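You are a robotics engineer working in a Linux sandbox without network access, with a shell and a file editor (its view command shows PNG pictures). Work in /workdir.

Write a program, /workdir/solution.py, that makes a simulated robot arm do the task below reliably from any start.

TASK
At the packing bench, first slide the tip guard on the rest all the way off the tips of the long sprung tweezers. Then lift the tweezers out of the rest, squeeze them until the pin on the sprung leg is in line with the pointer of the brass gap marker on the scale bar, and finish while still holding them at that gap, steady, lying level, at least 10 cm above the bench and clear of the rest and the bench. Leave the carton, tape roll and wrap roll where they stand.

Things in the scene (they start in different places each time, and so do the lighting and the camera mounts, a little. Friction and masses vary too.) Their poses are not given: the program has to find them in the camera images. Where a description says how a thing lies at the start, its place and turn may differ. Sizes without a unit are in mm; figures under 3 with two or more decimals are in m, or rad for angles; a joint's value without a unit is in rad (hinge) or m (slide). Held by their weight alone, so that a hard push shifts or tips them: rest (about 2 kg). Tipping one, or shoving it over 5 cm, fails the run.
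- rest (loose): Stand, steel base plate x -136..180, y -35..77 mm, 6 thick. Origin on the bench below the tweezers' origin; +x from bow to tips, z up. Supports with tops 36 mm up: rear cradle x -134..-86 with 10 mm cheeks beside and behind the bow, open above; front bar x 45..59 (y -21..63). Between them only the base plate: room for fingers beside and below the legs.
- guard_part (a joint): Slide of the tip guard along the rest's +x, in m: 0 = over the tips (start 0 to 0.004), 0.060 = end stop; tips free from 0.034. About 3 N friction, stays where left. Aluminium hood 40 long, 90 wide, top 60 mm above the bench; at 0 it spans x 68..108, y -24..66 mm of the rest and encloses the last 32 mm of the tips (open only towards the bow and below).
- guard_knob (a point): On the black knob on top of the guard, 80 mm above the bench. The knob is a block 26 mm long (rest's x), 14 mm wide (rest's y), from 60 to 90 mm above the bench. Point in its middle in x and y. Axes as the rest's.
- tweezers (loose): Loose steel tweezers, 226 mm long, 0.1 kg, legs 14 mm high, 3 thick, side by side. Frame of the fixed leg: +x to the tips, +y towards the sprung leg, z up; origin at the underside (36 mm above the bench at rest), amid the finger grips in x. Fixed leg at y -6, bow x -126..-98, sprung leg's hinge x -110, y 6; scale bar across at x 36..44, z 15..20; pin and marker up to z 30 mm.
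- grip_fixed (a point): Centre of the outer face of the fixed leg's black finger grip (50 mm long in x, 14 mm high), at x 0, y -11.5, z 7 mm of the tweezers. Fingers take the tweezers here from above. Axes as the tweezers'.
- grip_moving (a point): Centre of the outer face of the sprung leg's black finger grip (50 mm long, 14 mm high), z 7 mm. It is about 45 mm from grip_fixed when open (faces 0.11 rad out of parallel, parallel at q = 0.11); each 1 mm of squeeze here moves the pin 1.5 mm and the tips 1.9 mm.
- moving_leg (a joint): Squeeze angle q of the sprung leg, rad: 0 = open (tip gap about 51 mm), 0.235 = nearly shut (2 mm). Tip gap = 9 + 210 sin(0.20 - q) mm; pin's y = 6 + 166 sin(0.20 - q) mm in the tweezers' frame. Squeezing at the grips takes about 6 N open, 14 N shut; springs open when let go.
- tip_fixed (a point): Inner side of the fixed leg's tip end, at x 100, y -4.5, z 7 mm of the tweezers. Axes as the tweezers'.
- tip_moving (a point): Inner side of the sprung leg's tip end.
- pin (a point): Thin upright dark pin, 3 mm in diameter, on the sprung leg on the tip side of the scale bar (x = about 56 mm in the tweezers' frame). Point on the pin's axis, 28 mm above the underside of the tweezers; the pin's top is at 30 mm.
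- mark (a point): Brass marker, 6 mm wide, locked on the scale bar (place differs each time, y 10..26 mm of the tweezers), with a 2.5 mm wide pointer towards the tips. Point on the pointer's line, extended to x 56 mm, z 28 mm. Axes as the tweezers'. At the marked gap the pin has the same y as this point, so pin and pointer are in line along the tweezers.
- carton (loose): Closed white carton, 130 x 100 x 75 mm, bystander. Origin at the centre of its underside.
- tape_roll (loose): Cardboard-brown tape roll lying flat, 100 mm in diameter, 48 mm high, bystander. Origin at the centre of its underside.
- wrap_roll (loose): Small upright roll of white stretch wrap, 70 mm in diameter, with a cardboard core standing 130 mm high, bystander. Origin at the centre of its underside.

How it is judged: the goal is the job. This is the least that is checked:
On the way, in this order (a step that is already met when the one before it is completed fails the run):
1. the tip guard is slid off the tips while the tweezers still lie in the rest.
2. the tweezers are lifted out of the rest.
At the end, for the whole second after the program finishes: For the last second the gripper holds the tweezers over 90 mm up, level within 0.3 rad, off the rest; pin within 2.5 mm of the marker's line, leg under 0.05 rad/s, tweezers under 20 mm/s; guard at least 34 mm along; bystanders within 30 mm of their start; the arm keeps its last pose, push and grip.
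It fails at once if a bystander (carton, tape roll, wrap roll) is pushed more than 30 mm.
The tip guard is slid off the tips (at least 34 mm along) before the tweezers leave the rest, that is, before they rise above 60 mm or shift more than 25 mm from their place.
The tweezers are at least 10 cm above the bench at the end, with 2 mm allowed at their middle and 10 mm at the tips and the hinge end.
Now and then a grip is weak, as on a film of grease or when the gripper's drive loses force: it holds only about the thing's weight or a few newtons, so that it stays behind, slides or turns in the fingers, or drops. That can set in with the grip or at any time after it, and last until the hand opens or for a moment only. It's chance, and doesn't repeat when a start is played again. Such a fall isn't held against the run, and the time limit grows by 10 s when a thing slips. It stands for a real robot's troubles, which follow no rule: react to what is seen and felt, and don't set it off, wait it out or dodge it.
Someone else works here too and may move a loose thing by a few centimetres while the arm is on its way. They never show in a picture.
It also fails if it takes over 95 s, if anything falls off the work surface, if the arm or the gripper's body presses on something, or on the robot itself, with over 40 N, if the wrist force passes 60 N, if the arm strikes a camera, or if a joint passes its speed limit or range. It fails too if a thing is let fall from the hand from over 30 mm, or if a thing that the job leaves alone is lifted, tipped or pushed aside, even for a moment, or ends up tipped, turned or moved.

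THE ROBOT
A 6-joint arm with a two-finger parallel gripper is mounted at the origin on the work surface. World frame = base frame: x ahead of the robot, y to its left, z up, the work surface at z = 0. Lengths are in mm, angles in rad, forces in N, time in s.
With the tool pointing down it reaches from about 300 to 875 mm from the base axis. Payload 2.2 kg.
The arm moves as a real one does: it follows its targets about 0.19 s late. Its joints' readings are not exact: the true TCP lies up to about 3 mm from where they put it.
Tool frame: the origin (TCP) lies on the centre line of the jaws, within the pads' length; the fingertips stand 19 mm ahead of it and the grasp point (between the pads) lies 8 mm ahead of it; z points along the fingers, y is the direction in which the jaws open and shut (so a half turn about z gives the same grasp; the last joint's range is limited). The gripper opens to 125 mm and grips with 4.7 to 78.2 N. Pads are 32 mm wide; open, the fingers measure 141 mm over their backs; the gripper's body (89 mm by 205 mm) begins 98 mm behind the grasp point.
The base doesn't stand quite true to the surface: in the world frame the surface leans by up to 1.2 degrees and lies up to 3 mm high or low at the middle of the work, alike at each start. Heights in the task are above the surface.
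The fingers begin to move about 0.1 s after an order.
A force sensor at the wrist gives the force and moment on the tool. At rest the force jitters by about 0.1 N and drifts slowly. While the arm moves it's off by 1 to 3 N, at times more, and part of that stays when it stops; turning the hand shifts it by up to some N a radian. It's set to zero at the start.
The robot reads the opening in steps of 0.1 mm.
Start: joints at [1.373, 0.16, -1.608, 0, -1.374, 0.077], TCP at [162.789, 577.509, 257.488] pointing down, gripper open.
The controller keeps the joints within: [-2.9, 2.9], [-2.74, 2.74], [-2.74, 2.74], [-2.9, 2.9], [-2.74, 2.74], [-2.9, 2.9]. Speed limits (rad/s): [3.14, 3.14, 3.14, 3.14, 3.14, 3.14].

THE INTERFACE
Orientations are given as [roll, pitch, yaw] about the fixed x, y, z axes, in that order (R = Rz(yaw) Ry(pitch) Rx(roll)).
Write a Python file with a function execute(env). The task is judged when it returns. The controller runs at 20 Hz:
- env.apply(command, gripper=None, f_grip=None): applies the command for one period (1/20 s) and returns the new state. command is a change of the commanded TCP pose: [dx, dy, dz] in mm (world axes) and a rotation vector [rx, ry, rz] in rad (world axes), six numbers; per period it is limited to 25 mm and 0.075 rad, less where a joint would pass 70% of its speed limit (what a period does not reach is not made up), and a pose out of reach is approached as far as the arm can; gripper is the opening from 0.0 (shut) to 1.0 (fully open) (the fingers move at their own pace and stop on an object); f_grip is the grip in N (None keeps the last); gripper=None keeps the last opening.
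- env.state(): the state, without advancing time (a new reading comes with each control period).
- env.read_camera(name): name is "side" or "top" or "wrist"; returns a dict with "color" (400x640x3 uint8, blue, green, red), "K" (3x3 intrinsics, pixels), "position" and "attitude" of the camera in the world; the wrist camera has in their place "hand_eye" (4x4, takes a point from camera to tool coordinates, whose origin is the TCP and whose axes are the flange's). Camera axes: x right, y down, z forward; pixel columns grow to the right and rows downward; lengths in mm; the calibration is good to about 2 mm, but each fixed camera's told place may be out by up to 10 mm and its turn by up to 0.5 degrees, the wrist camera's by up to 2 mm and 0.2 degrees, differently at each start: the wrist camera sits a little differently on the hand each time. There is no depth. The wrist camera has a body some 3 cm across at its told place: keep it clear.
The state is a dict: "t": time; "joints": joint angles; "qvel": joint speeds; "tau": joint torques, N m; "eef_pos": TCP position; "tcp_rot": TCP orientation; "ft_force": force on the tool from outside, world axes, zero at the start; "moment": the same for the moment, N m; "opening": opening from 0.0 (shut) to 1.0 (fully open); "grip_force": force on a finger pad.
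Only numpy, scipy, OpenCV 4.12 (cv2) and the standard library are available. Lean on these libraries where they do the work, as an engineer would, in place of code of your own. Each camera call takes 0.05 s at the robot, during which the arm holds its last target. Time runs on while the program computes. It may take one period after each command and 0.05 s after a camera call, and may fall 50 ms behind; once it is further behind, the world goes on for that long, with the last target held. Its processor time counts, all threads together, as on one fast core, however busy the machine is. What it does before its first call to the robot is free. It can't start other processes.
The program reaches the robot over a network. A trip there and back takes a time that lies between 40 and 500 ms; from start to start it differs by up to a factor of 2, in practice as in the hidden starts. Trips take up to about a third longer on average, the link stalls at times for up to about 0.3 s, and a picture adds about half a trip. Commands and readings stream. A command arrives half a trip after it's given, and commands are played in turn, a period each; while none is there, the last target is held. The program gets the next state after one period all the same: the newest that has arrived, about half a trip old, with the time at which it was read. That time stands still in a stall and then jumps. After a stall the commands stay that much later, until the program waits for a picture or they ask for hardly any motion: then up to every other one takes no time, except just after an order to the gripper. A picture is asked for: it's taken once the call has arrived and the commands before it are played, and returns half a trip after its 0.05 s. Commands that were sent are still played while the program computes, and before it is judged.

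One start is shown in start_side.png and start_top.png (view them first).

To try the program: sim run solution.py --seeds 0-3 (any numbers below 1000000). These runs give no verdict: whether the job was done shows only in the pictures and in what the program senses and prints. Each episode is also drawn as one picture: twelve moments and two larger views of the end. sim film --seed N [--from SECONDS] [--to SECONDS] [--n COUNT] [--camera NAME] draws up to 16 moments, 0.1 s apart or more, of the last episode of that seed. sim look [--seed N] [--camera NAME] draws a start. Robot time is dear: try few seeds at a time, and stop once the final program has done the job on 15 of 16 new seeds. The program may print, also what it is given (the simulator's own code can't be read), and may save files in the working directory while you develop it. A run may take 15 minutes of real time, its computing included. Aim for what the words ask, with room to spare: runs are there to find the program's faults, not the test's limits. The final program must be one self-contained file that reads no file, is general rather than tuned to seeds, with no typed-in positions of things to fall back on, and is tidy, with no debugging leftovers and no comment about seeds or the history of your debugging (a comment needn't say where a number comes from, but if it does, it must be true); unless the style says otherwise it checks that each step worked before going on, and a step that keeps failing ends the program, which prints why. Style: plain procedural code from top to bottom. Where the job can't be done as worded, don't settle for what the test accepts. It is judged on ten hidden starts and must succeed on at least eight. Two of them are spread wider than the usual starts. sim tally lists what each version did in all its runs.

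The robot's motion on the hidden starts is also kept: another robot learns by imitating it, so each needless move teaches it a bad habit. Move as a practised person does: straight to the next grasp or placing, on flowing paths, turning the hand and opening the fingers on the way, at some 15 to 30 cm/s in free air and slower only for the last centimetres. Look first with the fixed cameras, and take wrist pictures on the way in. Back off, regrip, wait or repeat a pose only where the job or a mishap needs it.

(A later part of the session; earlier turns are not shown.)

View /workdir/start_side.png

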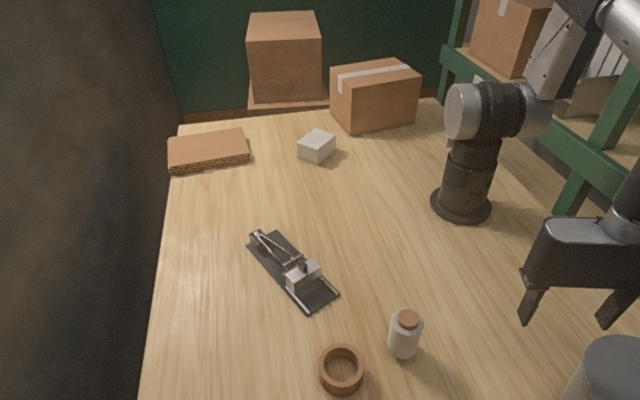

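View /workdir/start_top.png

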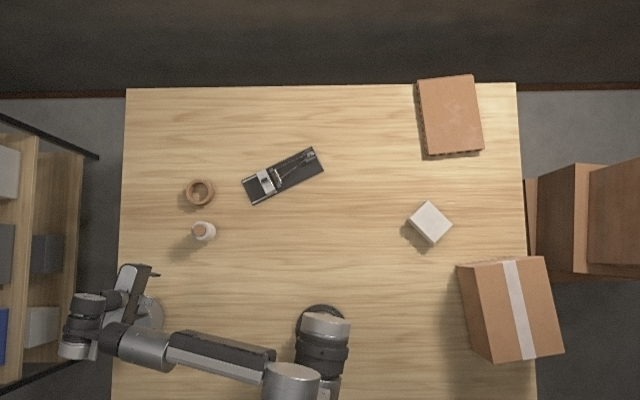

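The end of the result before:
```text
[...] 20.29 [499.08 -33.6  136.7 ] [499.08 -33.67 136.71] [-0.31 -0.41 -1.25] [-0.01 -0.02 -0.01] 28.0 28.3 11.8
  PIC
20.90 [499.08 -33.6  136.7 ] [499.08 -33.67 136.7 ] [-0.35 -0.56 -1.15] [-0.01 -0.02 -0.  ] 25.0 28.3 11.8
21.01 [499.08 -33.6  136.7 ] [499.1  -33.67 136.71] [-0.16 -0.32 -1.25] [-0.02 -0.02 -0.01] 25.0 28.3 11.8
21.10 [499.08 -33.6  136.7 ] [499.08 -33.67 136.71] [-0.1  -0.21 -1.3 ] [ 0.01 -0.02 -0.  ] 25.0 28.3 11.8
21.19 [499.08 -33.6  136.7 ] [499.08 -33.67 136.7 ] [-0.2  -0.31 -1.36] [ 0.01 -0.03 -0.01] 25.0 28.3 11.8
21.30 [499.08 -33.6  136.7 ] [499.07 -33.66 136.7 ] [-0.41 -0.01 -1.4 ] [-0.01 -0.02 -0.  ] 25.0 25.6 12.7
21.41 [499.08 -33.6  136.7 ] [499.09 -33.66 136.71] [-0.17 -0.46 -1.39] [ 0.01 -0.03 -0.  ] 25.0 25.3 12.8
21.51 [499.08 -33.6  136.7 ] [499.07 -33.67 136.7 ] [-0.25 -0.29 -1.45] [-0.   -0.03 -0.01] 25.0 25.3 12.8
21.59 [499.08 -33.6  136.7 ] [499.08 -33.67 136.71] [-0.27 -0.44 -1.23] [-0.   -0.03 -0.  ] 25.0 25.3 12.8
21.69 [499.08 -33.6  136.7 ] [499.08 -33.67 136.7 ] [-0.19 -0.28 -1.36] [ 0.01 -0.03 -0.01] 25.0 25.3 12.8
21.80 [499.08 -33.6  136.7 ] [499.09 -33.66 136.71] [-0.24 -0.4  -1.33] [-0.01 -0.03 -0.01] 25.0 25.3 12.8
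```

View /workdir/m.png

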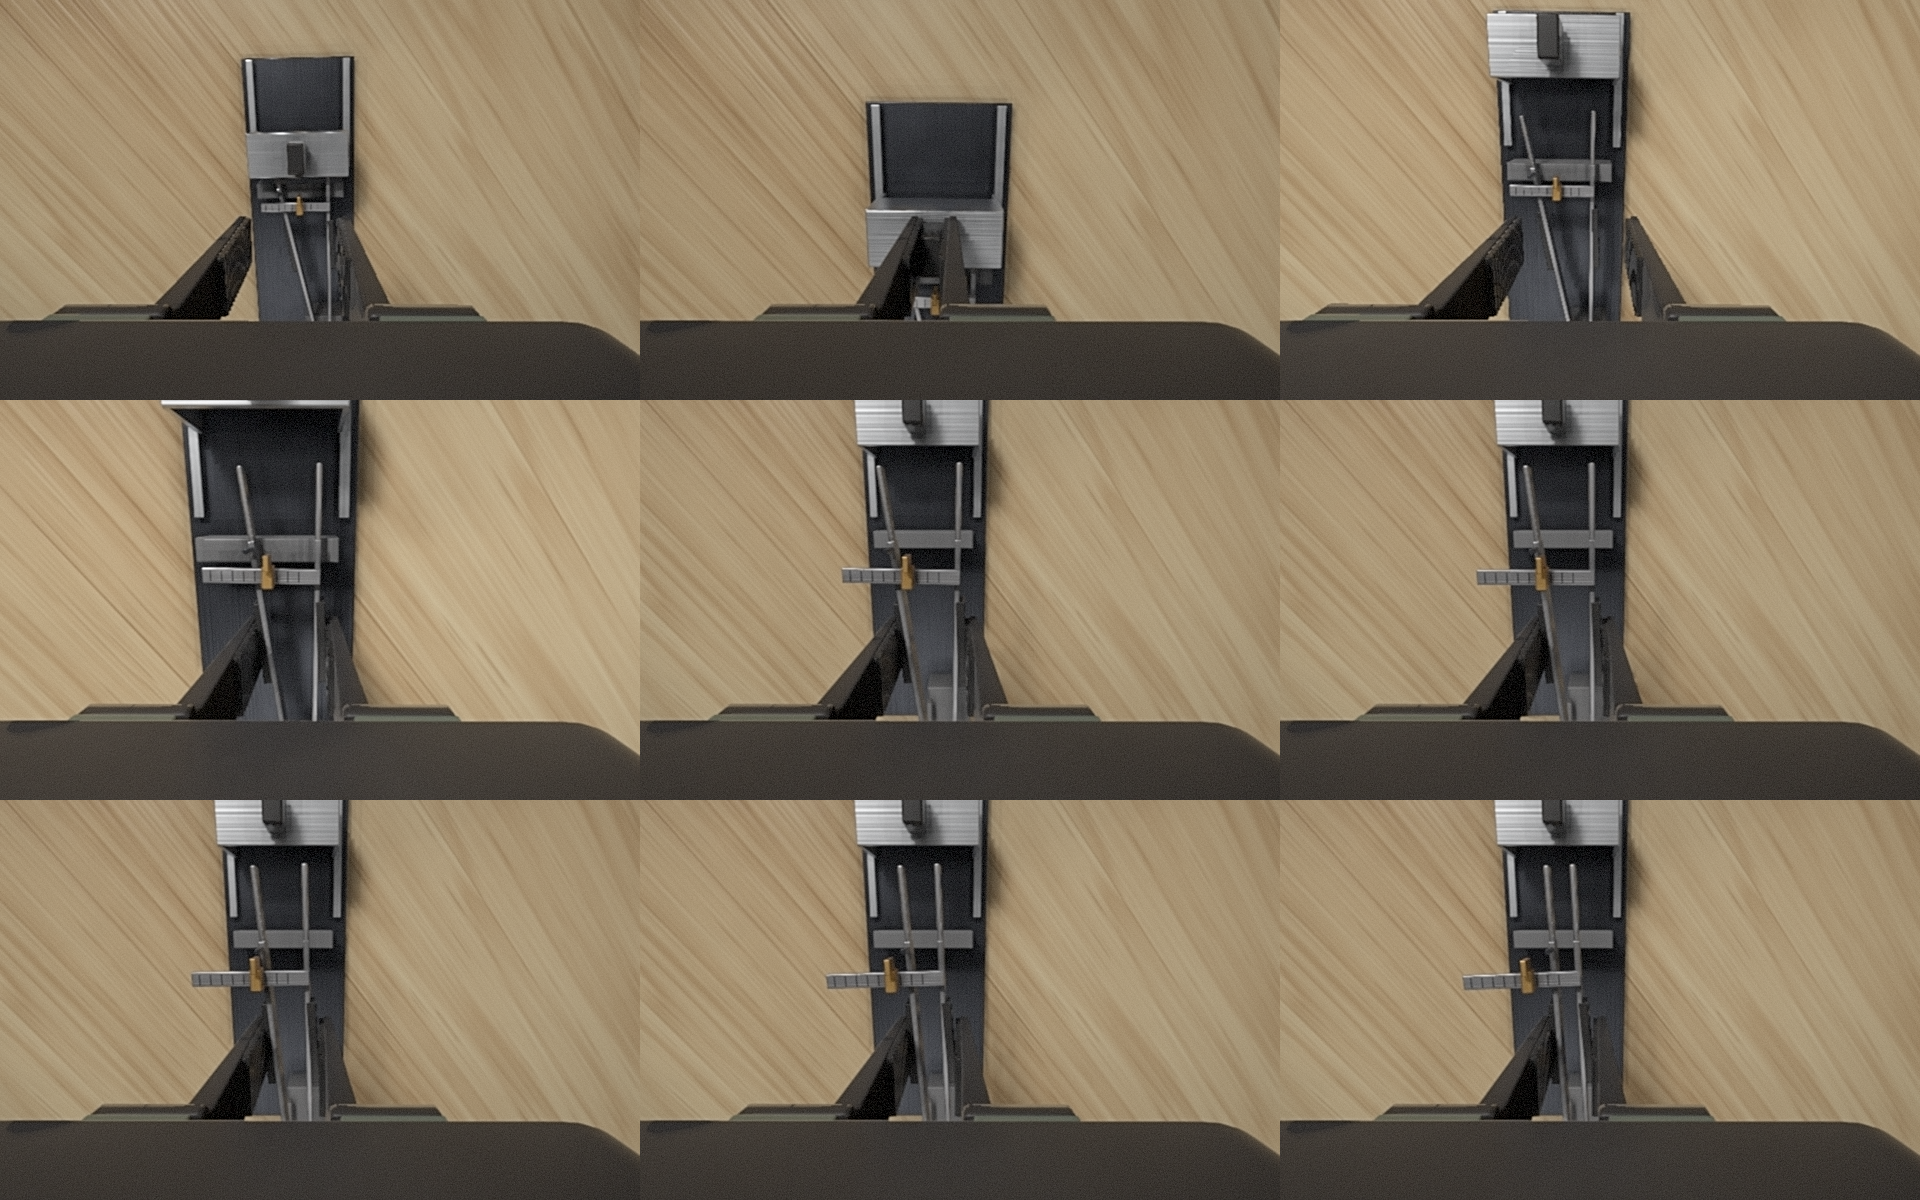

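```bash
cd /workdir; python3 -c "
import cv2,numpy as np,pickle,glob
rows=[]
for f in sorted(glob.glob('d/r_*')):
    log,pics=pickle.load(open(f,'rb'))
    rows.append(np.hstack([cv2.resize(p[2]['color'][50:240,180:340],None,fx=4,fy=4,interpolation=cv2.INTER_CUBIC) for p in (pics[5],pics[7],pics[8])]))
cv2.imwrite('m.png',(255*(np.vstack(rows)/255)**.7).astype(np.uint8))"
```

View /workdir/m.png

View /workdir/pics/film_5_3.png

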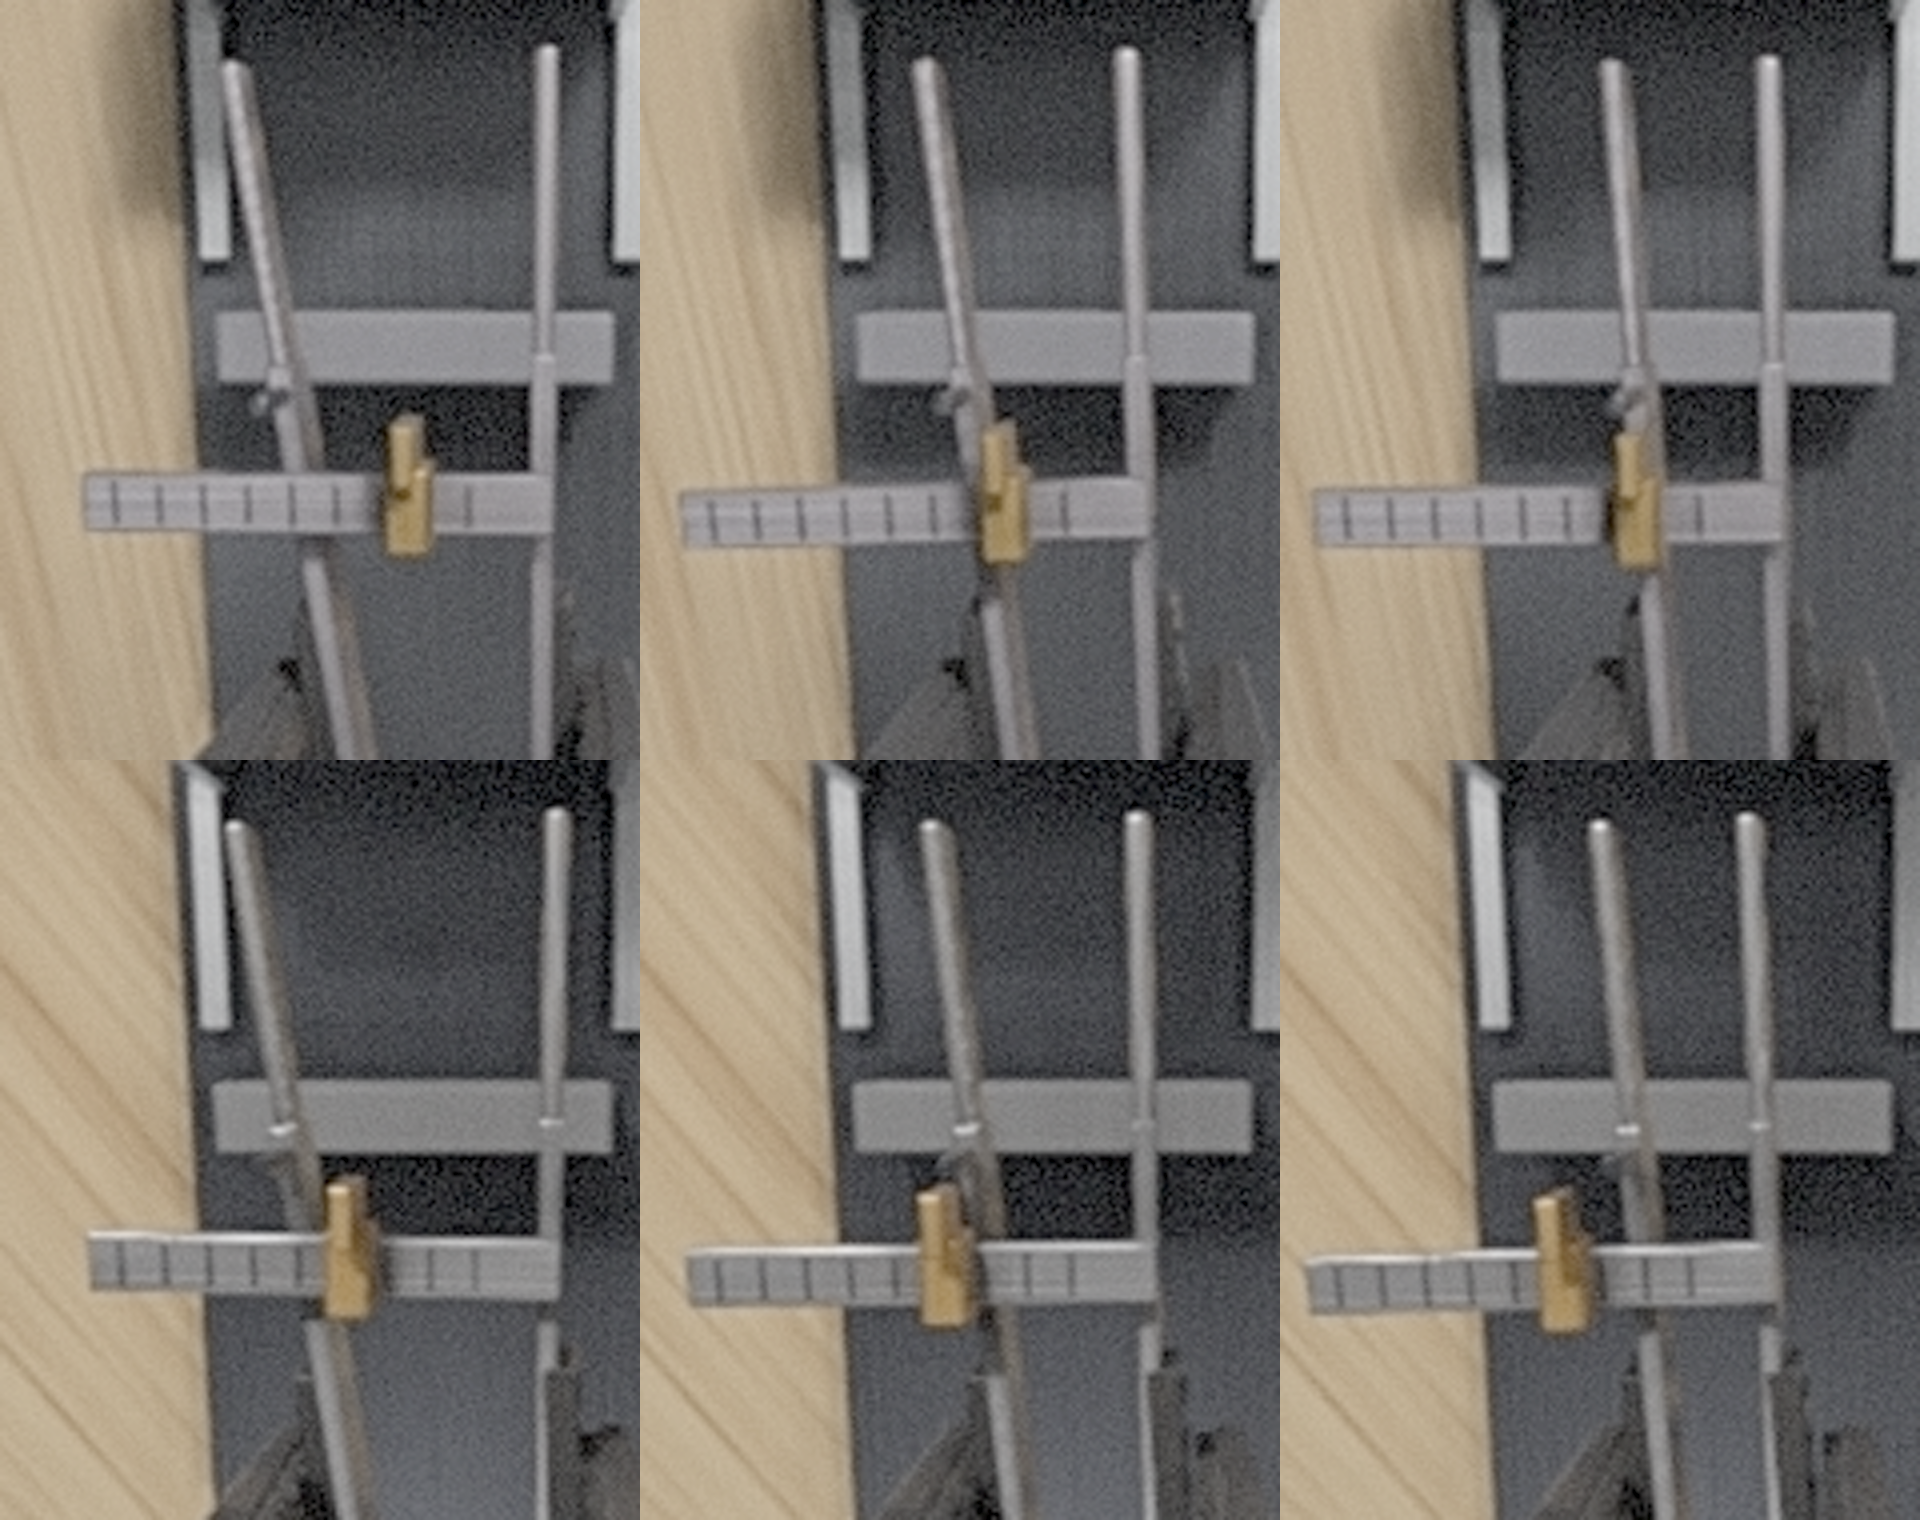

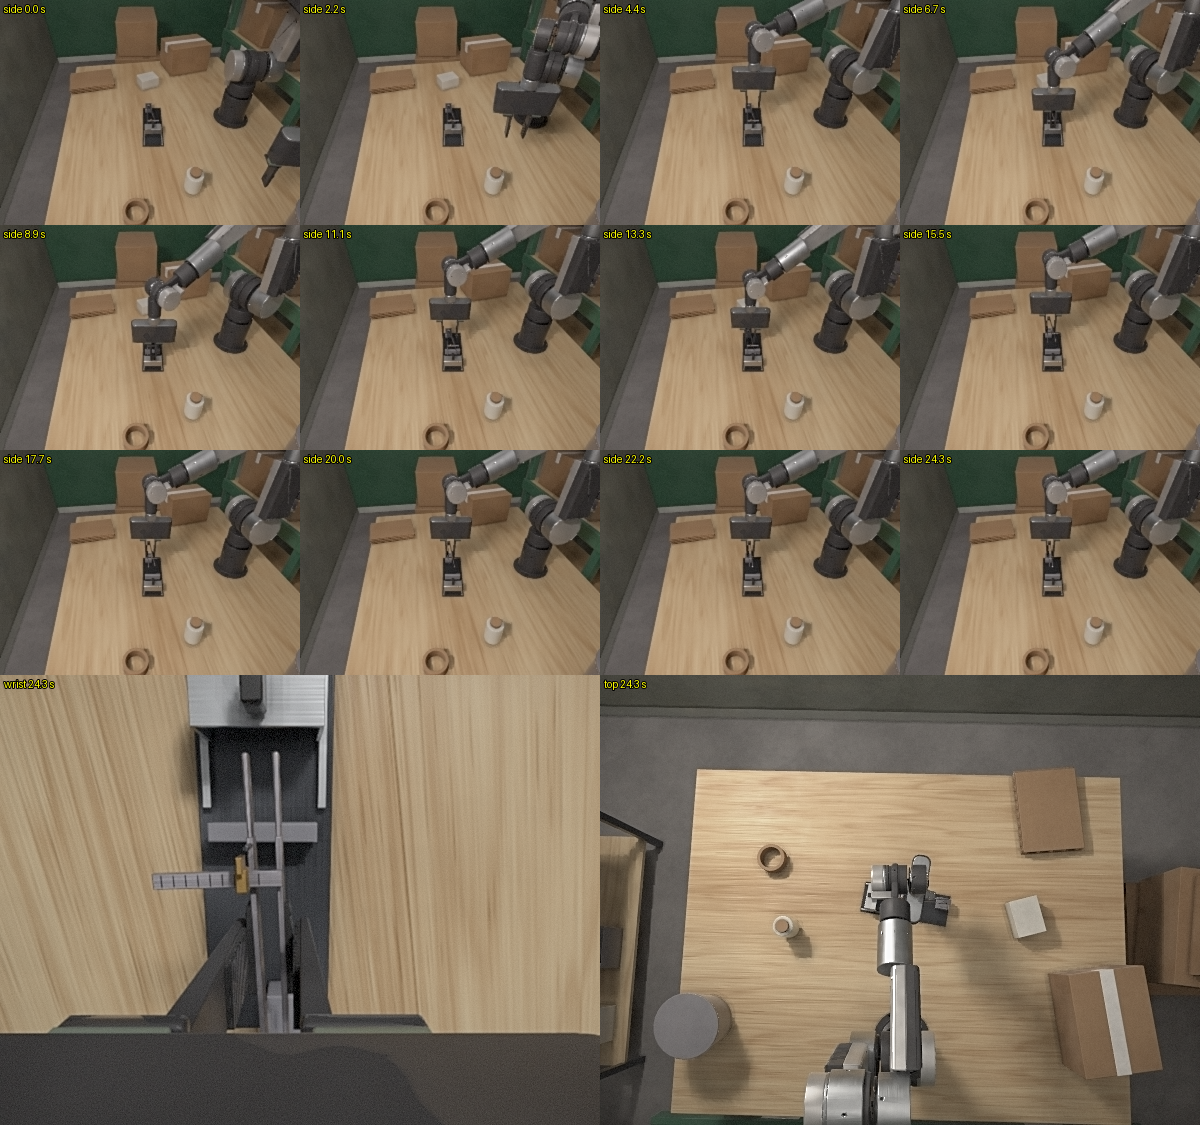

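```bash
cd /workdir; cat > solution.py <<'E'
"""Slide the tip guard open, lift the tweezers and hold them squeezed to the marked gap.

The top camera finds the rest roughly; the wrist camera then fits edge models of the rest and of
the tweezers. Lengths are in mm, angles in rad, forces in N. Poses are 4x4 matrices.
"""
from functools import lru_cache

import cv2
import numpy as np
from scipy.interpolate import BPoly
from scipy.optimize import least_squares
from scipy.signal.windows import hann
from scipy.spatial.transform import Rotation

cv2.setNumThreads(1)

# Robot
PERIOD = 0.05
START_POSITION, START_YAW = (162.789, 577.509, 257.488), 1.296
STROKE, PAD_WIDTH, FINGERTIP = 125.0, 32.0, 19.0

# Rest and guard, in the rest's frame
PLATE_X, PLATE_Y, PLATE_TOP = (-136.0, 180.0), (-35.0, 77.0), 6.0
PLATE_MIDDLE = np.array([np.mean(PLATE_X), np.mean(PLATE_Y), PLATE_TOP])
SEAT_HEIGHT = 36.0
HOOD_X, HOOD_TOP = (68.0, 108.0), 60.0
KNOB_X, KNOB_Y, KNOB_TOP, KNOB_WIDTH = 88.0, 21.0, 90.0, 14.0

# Tweezers, in their own frame
BOW_END, TIP_END, LEG_TOP, LEG_WIDTH = -126.0, 100.0, 14.0, 3.0
FIXED_LEG_Y, FIXED_GRIP_Y, HINGE_X, HINGE_Y = -6.0, -11.5, -110.0, 6.0
OPEN_ANGLE, PARALLEL_Q, OPEN_GRIP_GAP, PIN_RADIUS = 0.20, 0.11, 45.0, 166.0
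BAR_X, BAR_Y, BAR_TOP = (36.0, 44.0), (-7.7, 56.7), 20.0
POINTER_X, POINTER_Z, MARK_RANGE = (47.0, 51.0), 27.0, (10.0, 26.0)

# Plan
TRIES = 4
APPROACH_GAP, CARRY_GAP = 68.0, 40.0
KNOB_FORCE, SQUEEZE_FORCE = 20.0, 30.0
SLIDE_GOAL, SLIDE_ENOUGH = 55.0, 45.0
HOLD_HEIGHT = 122.0
PIN_TOLERANCE = 0.8
GOOD_FIT = 0.6

LIGHT, WARM, STEEL = range(3)


class StepFailed(Exception):
    """A step of the job could not be done."""


# ---------------------------------------------------------------- geometry

def pose(position=(0, 0, 0), rpy=(0, 0, 0)):
    T = np.eye(4)
    T[:3, :3] = Rotation.from_euler("xyz", rpy).as_matrix()
    T[:3, 3] = position
    return T


def place(T, points):
    return np.asarray(points, float) @ T[:3, :3].T + T[:3, 3]


def yaw_of(T):
    return np.arctan2(T[1, 0], T[0, 0])


def tilt_of(T):
    return np.arccos(np.clip(T[2, 2], -1, 1))


def levelled(T, pivot=(0, 0, 0)):
    """The level pose that has the same heading as T and the same place for the point pivot."""
    return pose(place(T, pivot), (0, 0, yaw_of(T))) @ pose(np.negative(pivot))


def hand_at(T, point):
    """The hand pointing down the z axis of T, its TCP at point, its camera towards +x."""
    return T @ pose(point, (np.pi, 0, 0))


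def separation(A, B):
    """Distance and angle between two poses."""
    return np.linalg.norm(A[:3, 3] - B[:3, 3]), Rotation.from_matrix(A[:3, :3].T @ B[:3, :3]).magnitude()


def pin_y(q):
    return HINGE_Y + PIN_RADIUS * np.sin(OPEN_ANGLE - q)


def q_for_pin(y):
    return OPEN_ANGLE - np.arcsin((y - HINGE_Y) / PIN_RADIUS)


def gap_for_q(q):
    """Finger opening at squeeze angle q; a grip out of parallel bears on the edge of its pad."""
    return OPEN_GRIP_GAP + HINGE_X * q + PAD_WIDTH / 2 * np.abs(PARALLEL_Q - q)


def q_for_gap(gap):
    q = np.linspace(0.23, 0, 47)
    return np.interp(gap, gap_for_q(q), q)


# ---------------------------------------------------------------- pictures

def project(view, points):
    pixels = place(view["from_world"], points) @ view["K"].T
    return pixels[..., :2] / pixels[..., 2:]


def sample(image, pixels):
    return cv2.remap(image, pixels.astype(np.float32), None, cv2.INTER_LINEAR)


def make_view(shot, state):
    """A picture's channels, its camera pose and the mask of what the gripper does not hide."""
    blue, green, red = cv2.split(cv2.GaussianBlur(shot["color"].astype(np.float32), (0, 0), 0.7))
    light, warm = (blue + green + red) / 3, red - blue
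    seen = np.zeros_like(light)
    seen[3:-3, 3:-3] = 1
    view = {"K": shot["K"], "seen": seen, "light": light, "warm": warm, "tint": warm / (red + blue + 10),
            "steel": light - 2.2 * np.maximum(cv2.GaussianBlur(warm, (0, 0), 0.8) - 15, 0)}
    if "hand_eye" not in shot:
        view["from_world"] = np.linalg.inv(pose(shot["position"], shot["attitude"]))
        return view
    view["tool"] = tool = pose(state["eef_pos"], state["tcp_rot"])
    view["from_world"] = np.linalg.inv(tool @ shot["hand_eye"])
    seen[int(project(view, place(tool, (14, 0, -90)))[1]):] = 0
    for side in (-1, 1):
        finger = [(x, side * (state["opening"] * STROKE / 2 + y), z) for x in (-19, 19)
                  for y, z in ((-2, 21), (11, 21), (-2, -70), (22, -70))]
        cv2.fillConvexPoly(seen, cv2.convexHull(project(view, place(tool, finger)).astype(np.int32)), 0)
    return view


def match_pattern(view, image, plane, draw, cell, reach, turns):
    """Score and pose of the best match of the pattern draw(x, y) in the xy plane of a pose."""
    half = int(190 / cell)
    size = half + int(reach / cell)
    to_plane = np.array([[cell, 0, -size * cell], [0, cell, -size * cell], [0, 0, 0], [0, 0, 1]])
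    flat = cv2.warpPerspective(image * view["seen"], view["K"] @ (view["from_world"] @ plane)[:3] @ to_plane,
                               (2 * size + 1,) * 2, flags=cv2.INTER_LINEAR | cv2.WARP_INVERSE_MAP)
    axis = np.arange(-half, half + 1) * cell
    pattern = draw(*np.meshgrid(axis, axis)).astype(np.float32)
    pattern /= np.abs(pattern).sum()
    matches = []
    for turn in turns:
        spin = cv2.getRotationMatrix2D((half, half), -np.degrees(turn), 1)
        scores = cv2.matchTemplate(flat, cv2.warpAffine(pattern, spin, pattern.shape), cv2.TM_CCORR)
        _, score, _, (column, row) = cv2.minMaxLoc(scores)
        matches.append((score, (to_plane @ (column + half, row + half, 1))[:3], turn))
    score, shift, turn = max(matches, key=lambda match: match[0])
    return score, plane @ pose(shift, (0, 0, turn))


def edge(start, end, uphill, channel, spacing):
    """Rows of (point, level direction in which the channel rises, channel) along a straight edge."""
    count = int(np.linalg.norm(np.subtract(end, start)) / spacing) + 2
    return np.c_[np.linspace(start, end, count), np.tile((*uphill, 0, channel), (count, 1))]


def find_steps(view, pixels, normals, channels, search):
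    """Along each normal: offset of the nearby rising step, whether in sight, whether distinct."""
    offsets = np.arange(-search - 1, search + 1.01, 0.5)
    rays = pixels[:, None] + offsets[:, None] * normals[:, None]
    along = normals[:, None, ::-1] * (1, -1)
    profiles = np.zeros(rays.shape[:2])
    for channel, name in ((LIGHT, "light"), (WARM, "warm"), (STEEL, "steel")):
        mine = channels == channel
        if mine.any():
            profiles[mine] = np.mean([sample(view[name], rays[mine] + k * along[mine]) for k in range(-2, 3)], axis=0)
    slopes, middles = profiles[:, 3:] - profiles[:, :-3], offsets[:-3] + 0.75
    peak = 1 + np.argmax((slopes * np.exp(-0.5 * (middles / search) ** 2))[:, 1:-1], axis=1)
    before, top, after = (slopes[np.arange(len(peak)), peak + k] for k in (-1, 0, 1))
    fraction = np.clip((after - before) / np.maximum(2 * top - before - after, 1e-6), -1, 1)
    return middles[peak] + 0.25 * fraction, sample(view["seen"], rays).min(axis=1) > 0.99, top > 3


def fit_edges(view, edges_at, start, start_joint, spread):
    """Fit a model's pose and its one joint to the picture's edges.

    spread holds the expected errors of the start values (shift, turn, joint).
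    Returns the pose, the joint value and the share of the edge points in sight that fit.
    """
    def unpack(x):
        change = x * spread
        return start @ pose(change[:3], change[3:6]), start_joint + change[6]

    def model_pixels(x, uphill=0.0):
        T, joint = unpack(x)
        rows = edges_at(joint)
        return project(view, place(T, rows[:, :3] + uphill * rows[:, 3:6]))

    def misfit(x):
        return (np.sum((model_pixels(x) - pixels) * normals, axis=1) - offsets)[in_sight & distinct]

    def cost_terms(x):
        error = misfit(x) / (0.25 * search)
        return np.r_[error / (1 + error ** 2) ** 0.4, 0.7 * x]

    x = np.zeros(7)
    for search in (8, 5, 3, 2):
        pixels = model_pixels(x)
        normals = model_pixels(x, 0.5) - pixels
        normals /= np.linalg.norm(normals, axis=1, keepdims=True)
        offsets, in_sight, distinct = find_steps(view, pixels, normals, edges_at(start_joint)[:, 6], search)
        if np.sum(in_sight & distinct) < 30:
            return start, start_joint, 0.0
        x = least_squares(cost_terms, x, max_nfev=10, ftol=1e-3).x
    return *unpack(x), np.sum(np.abs(misfit(x)) < 1) / in_sight.sum()


# ---------------------------------------------------------------- seeing the rest

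def plate_pattern(x, y):
    outside = np.maximum(np.abs(x) - np.ptp(PLATE_X) / 2, np.abs(y) - np.ptp(PLATE_Y) / 2)
    plate, rim = outside < 0, (outside >= 0) & (outside < 25)
    return plate / plate.sum() - rim / rim.sum()


@lru_cache(8)
def rest_edges(slide):
    (x0, x1), (y0, y1), z = PLATE_X, PLATE_Y, PLATE_TOP
    rear, knob_end = HOOD_X[0] + slide, KNOB_X + slide - 9
    rows = [edge((x0 + 4, y0, z), (x1 - 4, y0, z), (0, -1), WARM, 8),
            edge((x0 + 4, y1, z), (x1 - 4, y1, z), (0, 1), WARM, 8),
            edge((x1, y0 + 4, z), (x1, y1 - 4, z), (1, 0), WARM, 6),
            edge((x0, 35, z), (x0, y1 - 4, z), (-1, 0), WARM, 6),
            edge((rear, -18, HOOD_TOP), (rear, 60, HOOD_TOP), (1, 0), LIGHT, 5)]
    for side in (-1, 1):
        y = KNOB_Y + side * KNOB_WIDTH / 2
        rows.append(edge((knob_end, y, KNOB_TOP), (knob_end + 18, y, KNOB_TOP), (0, side), LIGHT, 4))
    return np.vstack(rows)


def match_plate(view, plane, cell, reach, turns):
    """Match the grey base plate against the wood of the bench."""
    wood = np.percentile(view["tint"][view["seen"] > 0], 75)
    grey = np.clip(2 - 4 * view["tint"] / wood, -1, 1)
    return match_pattern(view, grey, plane, plate_pattern, cell, reach, turns)


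def hood_strip(view, rest, xs):
    """Brightness at the height of the hood's top, to both sides of the knob, at each x of the rest."""
    spots = [[(x, y, HOOD_TOP) for y in (-12, -5, 2, 40, 47, 54)] for x in xs]
    return np.median(sample(view["light"], project(view, place(rest, spots))), axis=1)


def guard_slide(view, rest):
    """The guard's slide, from where the bright hood begins."""
    slides, width = np.arange(-20.0, 80.0), 10
    strip = hood_strip(view, rest, HOOD_X[0] + slides + 0.5)
    rise = np.correlate(strip, np.r_[-np.ones(width), np.ones(width)])
    return slides[np.argmax(rise) + width]


def see_rest_from_top(view):
    """Rough pose of the rest, sought over the arm's whole reach ahead; None if it is not seen."""
    _, plate = match_plate(view, pose((560, 0, PLATE_TOP)), 8, 380, np.arange(0, np.pi, 0.1))
    score, plate = match_plate(view, plate, 4, 16, np.linspace(-0.1, 0.1, 9))
    either_way = [plate @ pose(rpy=(0, 0, turn)) @ pose(-PLATE_MIDDLE) for turn in (0, np.pi)]
    rest = max(either_way, key=lambda T: hood_strip(view, T, np.linspace(*HOOD_X, 10)).mean())
    return rest if score > 0.25 else None


def see_rest(view, guess):
    """Pose of the rest, slide of the guard and quality of the fit in a wrist picture."""
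    _, plate = match_plate(view, guess @ pose(PLATE_MIDDLE), 4, 80, np.linspace(-0.4, 0.4, 21))
    rest = plate @ pose(-PLATE_MIDDLE)
    rest, slide, quality = fit_edges(view, rest_edges, rest, guard_slide(view, rest),
                                     (10, 10, 6, 0.01, 0.01, 0.05, 10))
    return levelled(rest, (KNOB_X, KNOB_Y, HOOD_TOP)), slide, quality


# ---------------------------------------------------------------- seeing the tweezers

def tweezer_pattern(x, y, q):
    sprung_y = HINGE_Y + (x - HINGE_X) * np.tan(OPEN_ANGLE - q)
    legs = (np.minimum(np.abs(y - FIXED_LEG_Y), np.abs(y - sprung_y)) < 2.1) & (x > BOW_END) & (x < TIP_END)
    bar = (x >= BAR_X[0]) & (x <= BAR_X[1]) & (y > BAR_Y[0]) & (y < BAR_Y[1])
    shape = (legs | bar).astype(np.float32)
    return shape - cv2.GaussianBlur(shape, (0, 0), 2.5)


@lru_cache(8)
def tweezer_edges(q):
    """The inner edge of the sprung leg is left out: the camera sees the side face next to it."""
    (x0, x1), (y0, y1), z = BAR_X, BAR_Y, BAR_TOP
    rows = [edge((x0, y0 + 5, z), (x0, y1 - 2, z), (1, 0), STEEL, 3),
            edge((x1, y0 + 5, z), (x1, y1 - 2, z), (-1, 0), STEEL, 3),
            edge((x0 + 2, y1, z), (x1 - 2, y1, z), (0, -1), STEEL, 0.6),
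            edge((x0 + 2, y0, z), (x1 - 2, y0, z), (0, 1), STEEL, 0.6),
            edge((BOW_END, -5, LEG_TOP), (BOW_END, 5, LEG_TOP), (1, 0), STEEL, 2)]
    length = TIP_END - HINGE_X
    for root_y, angle, sides in ((FIXED_LEG_Y, 0.0, (-1, 1)), (HINGE_Y, OPEN_ANGLE - q, (1,))):
        leg = pose((HINGE_X, root_y, LEG_TOP), (0, 0, angle))
        along, across = leg[:2, 0], leg[:2, 1]
        for side in sides:
            y = side * LEG_WIDTH / 2
            for near, far in ((20, 139), (177, 206)):
                rows.append(edge(*place(leg, [(near, y, 0), (far, y, 0)]), -side * across, STEEL, 3))
        rows.append(edge(*place(leg, [(length, -0.3, -2), (length, 0.3, -2)]), -along, STEEL, 0.14))
    return np.vstack(rows)


def see_tweezers(view, guesses, q, reach, turn, spread):
    """Pose, squeeze angle and quality of the fit, sought around each of the guessed poses."""
    ridges = np.minimum(cv2.morphologyEx(view["steel"], cv2.MORPH_TOPHAT, np.ones((21, 21))), 50)
    turns = np.arange(-turn, turn + 0.001, 0.025)
    matches = [match_pattern(view, ridges, guess @ pose((0, 0, LEG_TOP)), lambda x, y: tweezer_pattern(x, y, q),
                             2, reach, turns) for guess in guesses]
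    matches.sort(key=lambda match: -match[0])
    fits = [fit_edges(view, tweezer_edges, top @ pose((0, 0, -LEG_TOP)), q, spread) for _, top in matches[:2]]
    return max(fits, key=lambda fit: fit[2])


def see_mark(view, tweezers):
    """The y of the brass pointer in the tweezers' frame, or None if it does not stand out."""
    ys = np.arange(MARK_RANGE[0] - 8, MARK_RANGE[1] + 8, 0.2)
    spots = [[(x, y, POINTER_Z) for x in np.linspace(*POINTER_X, 7)] for y in ys]
    brass = sample(view["warm"], project(view, place(tweezers, spots))).mean(axis=1)
    brass -= np.median(brass)
    weights = np.maximum(brass - brass.max() / 2, 0)
    if brass.max() < 10 or np.ptp(ys[weights > 0]) > 7:
        return None
    return np.average(ys, weights=weights)


# ---------------------------------------------------------------- moving

def send(arm, target, gap=None, force=None):
    """Command one period: the TCP to target and, if given, the fingers' gap and force."""
    shift = target[:3, 3] - arm["target"][:3, 3]
    turn = Rotation.from_matrix(target[:3, :3] @ arm["target"][:3, :3].T).as_rotvec()
    arm["target"] = target
    return arm["env"].apply(np.r_[shift, turn], None if gap is None else gap / STROKE, force)


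def pause(arm, seconds, gap=None):
    for _ in range(round(seconds / PERIOD)):
        send(arm, arm["target"], gap)


def glide(arm, goal, speed, via=(), gap=None):
    """Move smoothly to goal on a Bezier curve that bends towards the via points."""
    start = arm["target"]
    curve = BPoly(np.array([start[:3, 3], *via, goal[:3, 3]])[:, None], [0, 1])(np.linspace(0, 1, 200))
    lengths = np.r_[0, np.cumsum(np.linalg.norm(np.diff(curve, axis=0), axis=1))]
    turn = Rotation.from_matrix(goal[:3, :3] @ start[:3, :3].T).as_rotvec()
    duration = max(lengths[-1] / speed, np.linalg.norm(turn) / 0.8)
    pace = np.convolve(np.ones(int(duration / PERIOD) + 1), hann(12)[1:-1])
    for share in np.cumsum(pace) / pace.sum():
        position = [np.interp(share * lengths[-1], lengths, coordinate) for coordinate in curve.T]
        target = pose(position)
        target[:3, :3] = Rotation.from_rotvec(share * turn).as_matrix() @ start[:3, :3]
        send(arm, target, gap)


def above(T, height):
    return T[:3, 3] + (0, 0, height)


def look(arm, settle=0.25):
    """A wrist picture, taken when the arm has caught up with its target."""
    pause(arm, settle)
    for _ in range(TRIES):
        view = make_view(arm["env"].read_camera("wrist"), arm["env"].state())
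        if separation(view["tool"], arm["target"])[0] < 3:
            break
    return view


def gap_of(state):
    return state["opening"] * STROKE


def move_fingers(arm, gap, force, speed):
    """Ramp the fingers to gap, wait for them to stand still and return the state."""
    start = gap_of(arm["env"].state())
    for between in np.linspace(start, gap, int(abs(gap - start) / speed / PERIOD) + 2)[1:]:
        state = send(arm, arm["target"], between, force)
    for _ in range(round(1.5 / PERIOD)):
        earlier, state = state, send(arm, arm["target"])
        moved = abs(gap_of(state) - start) > abs(gap - start) / 2
        if moved and state["t"] > earlier["t"] and abs(gap_of(state) - gap_of(earlier)) < 0.25:
            break
    return state


def yield_to_grip(arm, state):
    """Take the place where the gripped thing holds the hand as the target, to relieve both."""
    target = arm["target"].copy()
    target[:3, 3] = state["eef_pos"]
    send(arm, target)


def blocked(state):
    return np.linalg.norm(state["ft_force"]) > 25


# ---------------------------------------------------------------- the job

def find_rest(env):
    for _ in range(TRIES):
        rest = see_rest_from_top(make_view(env.read_camera("top"), env.state()))
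        if rest is not None:
            return rest
    raise StepFailed("the top camera does not show the rest")


def approach_guard(arm, rest):
    """Go to just above the knob and return the rest's pose and the slide as seen from there."""
    for attempt in range(TRIES):
        hover = hand_at(rest, (60, KNOB_Y, 135))
        headroom = min(separation(arm["target"], hover)[0] / 4, 110)
        glide(arm, hover, 280, [above(hover, headroom)], APPROACH_GAP)
        seen, slide, quality = see_rest(look(arm), rest)
        distance, angle = separation(seen, rest)
        if quality > GOOD_FIT and distance < 45 and angle < 0.2:
            return seen, slide
        if quality > GOOD_FIT / 2:
            rest = seen
    raise StepFailed("the wrist camera does not show the rest clearly")


def pull_knob(arm, rest, slide):
    """Grip the knob, draw it along the rest and let go."""
    grip = hand_at(rest, (KNOB_X + slide, KNOB_Y, HOOD_TOP + 10 + FINGERTIP))
    glide(arm, grip, 150, [above(grip, 35)])
    pause(arm, 0.1)
    state = move_fingers(arm, KNOB_WIDTH - 8, KNOB_FORCE, 200)
    if abs(gap_of(state) - KNOB_WIDTH) < 3 and not blocked(state):
        yield_to_grip(arm, state)
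        glide(arm, arm["target"] @ pose((SLIDE_GOAL - slide, 0, 0)), 110)
        pause(arm, 0.1)
    pause(arm, 0.15, APPROACH_GAP)


def open_guard(arm, rest):
    """Slide the guard off the tips. Returns the tweezers' pose in the rest and the marker's y."""
    for _ in range(TRIES):
        rest, slide = approach_guard(arm, rest)
        if slide < SLIDE_ENOUGH:
            pull_knob(arm, rest, slide)
        glide(arm, hand_at(rest, (15, 8, 125)), 220, [above(arm["target"], 50)])
        view = look(arm)
        tweezers, _, quality = see_tweezers(view, [rest @ pose((0, 0, SEAT_HEIGHT))], 0.0, 60, 0.3,
                                            (5, 5, 1.5, 0.005, 0.005, 0.05, 0.001))
        if quality < GOOD_FIT:
            why = "the tweezers are not seen in the rest"
            continue
        tweezers = levelled(tweezers, (0, 0, LEG_TOP))
        rest = tweezers @ pose((0, 0, -SEAT_HEIGHT))
        mark = see_mark(view, tweezers)
        if guard_slide(view, rest) < SLIDE_ENOUGH:
            why = "the guard does not slide off the tips"
        elif mark is None:
            why = "the marker is not seen"
        else:
            return tweezers, mark
        print("Trying again:", why)
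    raise StepFailed(why)


def grip_on(tweezers, gap, depth):
    """The hand's pose on the finger grips, with the fingertips depth below the tweezers' underside."""
    return hand_at(tweezers, (0, FIXED_GRIP_Y + gap / 2, FINGERTIP - depth))


def holds_spring(state, gap):
    return state["grip_force"] > 4 and abs(gap_of(state) - gap) < 1.5


def take_tweezers(arm, tweezers, depth):
    """Close lightly on the finger grips; tells whether the spring is felt."""
    grip = grip_on(tweezers, CARRY_GAP, depth)
    glide(arm, grip, 160, [place(grip, (0, 0, -45))])
    pause(arm, 0.1)
    state = move_fingers(arm, CARRY_GAP, SQUEEZE_FORCE, 90)
    yield_to_grip(arm, state)
    return holds_spring(state, CARRY_GAP) and not blocked(state)


def squeeze_to_mark(arm, mark, depth):
    """Squeeze until pin and pointer are seen in line. Returns what went wrong, or None."""
    gap = gap_for_q(q_for_pin(mark))
    for _ in range(TRIES):
        if not holds_spring(move_fingers(arm, gap, SQUEEZE_FORCE, 25), gap):
            return "the fingers lost their hold on the tweezers"
        view = look(arm, settle=0)
        expected = view["tool"] @ np.linalg.inv(grip_on(np.eye(4), gap, depth))
        guesses = [expected @ pose(rpy=(0, pitch, 0)) for pitch in np.linspace(-0.3, 0.3, 5)]
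        tweezers, q, quality = see_tweezers(view, guesses, q_for_gap(gap), 14, 0.1, (5, 5, 4, 0.01, 0.15, 0.05, 0.01))
        print("  hand", np.round(place(np.linalg.inv(expected), tweezers[:3, 3]), 1), Rotation.from_matrix((np.linalg.inv(expected) @ tweezers)[:3, :3]).as_euler("xyz").round(3), round(q, 4), round(q_for_gap(gap), 4), round(quality, 2), mark, see_mark(view, tweezers), pin_y(q))
        if quality < GOOD_FIT or tilt_of(tweezers) > 0.12 or separation(tweezers, expected)[0] > 9:
            return "the tweezers slipped in the fingers"
        if not holds_spring(arm["env"].state(), gap):
            return "the fingers lost their hold on the tweezers"
        closer_mark = see_mark(view, tweezers)
        if closer_mark is not None and abs(closer_mark - mark) < 3:
            mark = closer_mark
        if abs(pin_y(q) - mark) < PIN_TOLERANCE:
            print(f"Holding the tweezers with the pin {pin_y(q) - mark:+.1f} mm from the pointer's line.")
            return None
        gap += gap_for_q(q_for_pin(mark)) - gap_for_q(q)
    return "the pin does not settle on the pointer's line"


def put_back(arm, seat, depth):
    """Lay the tweezers in the rest, easing the squeeze on the way, and open the hand."""
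    glide(arm, grip_on(seat, CARRY_GAP, depth), 90, gap=CARRY_GAP)
    pause(arm, 0.15)
    move_fingers(arm, APPROACH_GAP, SQUEEZE_FORCE, 90)


def find_tweezers_again(arm, seat):
    """Find the tweezers wherever they came to lie, in a picture taken from right above them."""
    lying = seat
    for attempt in range(TRIES):
        viewpoint = hand_at(levelled(lying), (-30, 8, 125))
        glide(arm, viewpoint, 200, [(*arm["target"][:2, 3], viewpoint[2, 3])], APPROACH_GAP)
        lies = [(0, 0), (-15, 0.2), (-15, -0.2), (-SEAT_HEIGHT + 3, 0)]
        guesses = [pose((*lying[:2, 3], seat[2, 3] + sunk), (0, pitch, yaw_of(lying))) for sunk, pitch in lies]
        tweezers, _, quality = see_tweezers(look(arm), guesses, 0.0, 90, 0.6, (5, 5, 15, 0.1, 0.15, 0.05, 0.001))
        print("  again", np.round(place(np.linalg.inv(seat), tweezers[:3, 3]), 1), Rotation.from_matrix((np.linalg.inv(seat) @ tweezers)[:3, :3]).as_euler("xyz").round(3), quality)
        distance, angle = separation(levelled(tweezers), levelled(lying))
        if quality > GOOD_FIT and distance < 20 and angle < 0.15:
            return tweezers
        if quality > GOOD_FIT / 2:
            lying = tweezers
    raise StepFailed("the tweezers are not found again")


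def hold_at_mark(arm, seat, mark):
    """Lift the tweezers straight above their seat and squeeze them; after a slip take them anew."""
    tweezers, depth = seat, 6.0
    for attempt in range(TRIES):
        if attempt:
            tweezers = find_tweezers_again(arm, seat)
            distance, angle = separation(tweezers, seat)
            depth = 6.0 if distance < 12 and angle < 0.15 else -3.0
        if take_tweezers(arm, tweezers, depth):
            raised = pose((0, 0, HOLD_HEIGHT - SEAT_HEIGHT)) @ grip_on(seat, CARRY_GAP, depth)
            glide(arm, raised, 160, [(*arm["target"][:2, 3], raised[2, 3])])
            why = squeeze_to_mark(arm, mark, depth)
            if why is None:
                return
            if arm["env"].state()["grip_force"] > 0.5:
                put_back(arm, seat, depth)
        else:
            why = "the fingers do not get a firm hold on the grips"
            move_fingers(arm, APPROACH_GAP, SQUEEZE_FORCE, 90)
        print("Trying again:", why)
    raise StepFailed(why)


def execute(env):
    arm = {"env": env, "target": pose(START_POSITION, (np.pi, 0, START_YAW))}
    try:
        rest = find_rest(env)
        seat, mark = open_guard(arm, rest)
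        hold_at_mark(arm, seat, mark)
    except StepFailed as failure:
        print("Stopped:", failure)
E
cat > t4.py <<'E'
from solution import *
import pickle,glob,time
np.set_printoptions(precision=3,suppress=True,linewidth=170)
def P(T): return np.r_[T[:3,3],Rotation.from_matrix(T[:3,:3]).as_euler('xyz')]
if __name__=='__main__':
  for f in sorted(glob.glob('d/p1_*')):
    log,pics,o,a=pickle.load(open(f,'rb'))
    for tag,n,c,s0,s1 in pics:
        t=time.time();v=make_view(c,s1)
        if tag=='top': g=see_rest_from_top(v)
        if tag in('a2','b','c'): T,s,q=see_rest(v,g);print(tag,P(T),round(s,2),round(q,2),time.time()-t)
        if tag in('b','d','e'):
            t=time.time()
            W,qq,q=see_tweezers(v,[T@pose((0,0,36))],0.,60,.3,(5, 5, 1.5, 0.005, 0.005, 0.05, 0.001));print('   tw',P(W),q,see_mark(v,W),guard_slide(v,W@pose((0,0,-36))),time.time()-t)
            W,qq,q=see_tweezers(v,[T@pose((0,0,36))],0.,60,.3,(5, 5, 15, 0.1, 0.15, 0.05, 0.001));print('   free',P(W),q,see_mark(v,W))
  for f in sorted(glob.glob('d/r_*'))[:2]:
    log,pics=pickle.load(open(f,'rb'))
    for i,n,c,s0,s1 in pics[4:]:
        t=time.time();view=make_view(c,s1);gap=gap_of(s1)
        expected = view["tool"] @ np.linalg.inv(grip_on(np.eye(4), gap, 2))
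        guesses = [expected @ pose(rpy=(0, pitch, 0)) for pitch in np.linspace(-0.3, 0.3, 5)]
        W, q, quality = see_tweezers(view, guesses, q_for_gap(gap), 14, 0.1, (5, 5, 4, 0.01, 0.15, 0.05, 0.01))
        print(round(gap,1),P(np.linalg.inv(expected)@W),'q %.4f %.4f qual %.2f pin %.2f mark %.2f t %.2f'%(q,q_for_gap(gap),quality,pin_y(q),see_mark(view,W) or 0,time.time()-t))
E
python3 t4.py
```

```text
a2 [680.946  35.123  -4.596   0.      0.      1.41 ] 3.05 1.0 0.06190800666809082
b [680.757  35.012  -5.057   0.      0.      1.41 ] 3.09 0.93 0.06015181541442871
   tw [680.405  37.689  33.488   0.001   0.005   1.408] 0.8118811881188119 25.136023031498095 1.0 0.1266019344329834
   free [680.284  37.323  34.045   0.009   0.027   1.41 ] 0.801980198019802 25.193124137140664
c [681.272  34.794  -4.926   0.      0.      1.409] 2.9 0.96 0.0630807876586914
   tw [680.248  37.49   34.027   0.002   0.002   1.409] 0.8454545454545455 25.290528647858096 1.0 0.10404205322265625
   free [679.791  37.451  33.497   0.032   0.01    1.41 ] 0.8363636363636363 25.635740201518548
   tw [679.48   37.493  33.255   0.004  -0.006   1.409] 0.8952380952380953 25.353661869330793 1.0 0.12811493873596191
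   free [679.517  37.733  33.323   0.005  -0.028   1.407] 0.9285714285714286 25.304495122240798
a2 [545.171   3.229  -4.606   0.      0.      1.675] 2.79 1.0 0.06267404556274414
b [544.882   2.651  -4.766   0.      0.      1.673] 3.36 1.0 0.07050466537475586
   tw [544.815   2.905  32.227   0.001   0.005   1.674] 0.7564102564102564 10.09705935586569 3.0 0.11915850639343262
   free [544.364   5.126  36.551   0.049  -0.015   1.664] 0.7516339869281046 11.710174388315219
c [545.411   3.271  -4.292   0.      0.      1.675] 2.63 0.96 0.06763672828674316
   tw [544.591   3.636  35.201   0.001   0.001   1.675] 0.824390243902439 10.225770214426097 3.0 0.13717913627624512
   free [544.468   2.147  32.779   0.023   0.038   1.675] 0.8088235294117647 10.651570128896418
   tw [543.954   3.031  32.701   0.004  -0.004   1.674] 0.8111587982832618 10.513786856380012 3.0 0.11684989929199219
   free [543.157   2.784  31.753   0.062   0.003   1.675] 0.8111587982832618 11.236043674987771
40.2 [ 4.785 -0.513  4.797 -0.011  0.034 -0.009] q 0.0582 0.0522 qual 0.98 pin 29.47 mark 11.84 t 0.21
40.2 [ 4.902 -0.773  4.113 -0.025  0.018 -0.012] q 0.0564 0.0522 qual 0.82 pin 29.75 mark 11.98 t 0.27
36.2 [ 4.687 -0.221  3.338 -0.019  0.011  0.005] q 0.0931 0.0834 qual 0.83 pin 23.72 mark 12.02 t 0.23
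32.2 [-0.942  0.401 -5.179  0.016  0.192  0.036] q 0.1175 0.1174 qual 0.84 pin 19.67 mark 14.19 t 0.20
28.3 [ 3.555 -0.286  3.337 -0.01   0.016  0.005] q 0.1592 0.1592 qual 0.88 pin 12.77 mark 0.00 t 0.22
25.3 [ 3.56   0.107  2.427 -0.011  0.003  0.021] q 0.1882 0.1904 qual 0.87 pin 7.97 mark 0.00 t 0.21
40.2 [ 4.597 -1.041  4.497 -0.002  0.03  -0.016] q 0.0554 0.0522 qual 0.93 pin 29.93 mark 21.02 t 0.26
40.2 [ 4.32  -1.103  8.921  0.001  0.06  -0.013] q 0.0578 0.0522 qual 0.88 pin 29.53 mark 20.66 t 0.27
36.2 [10.123 -1.108  5.724 -0.023 -0.165  0.002] q 0.0698 0.0834 qual 0.75 pin 27.56 mark 18.83 t 0.25
32.2 [ 4.173 -0.817  3.504 -0.029  0.015  0.017] q 0.1279 0.1174 qual 0.92 pin 17.96 mark 20.72 t 0.24
28.3 [ 3.447 -0.617 10.382  0.006  0.082  0.038] q 0.1658 0.1592 qual 0.86 pin 11.68 mark 0.00 t 0.22
25.3 [ 3.161 -0.697 11.141 -0.008  0.089  0.046] q 0.1922 0.1904 qual 0.85 pin 7.29 mark 0.00 t 0.21
```

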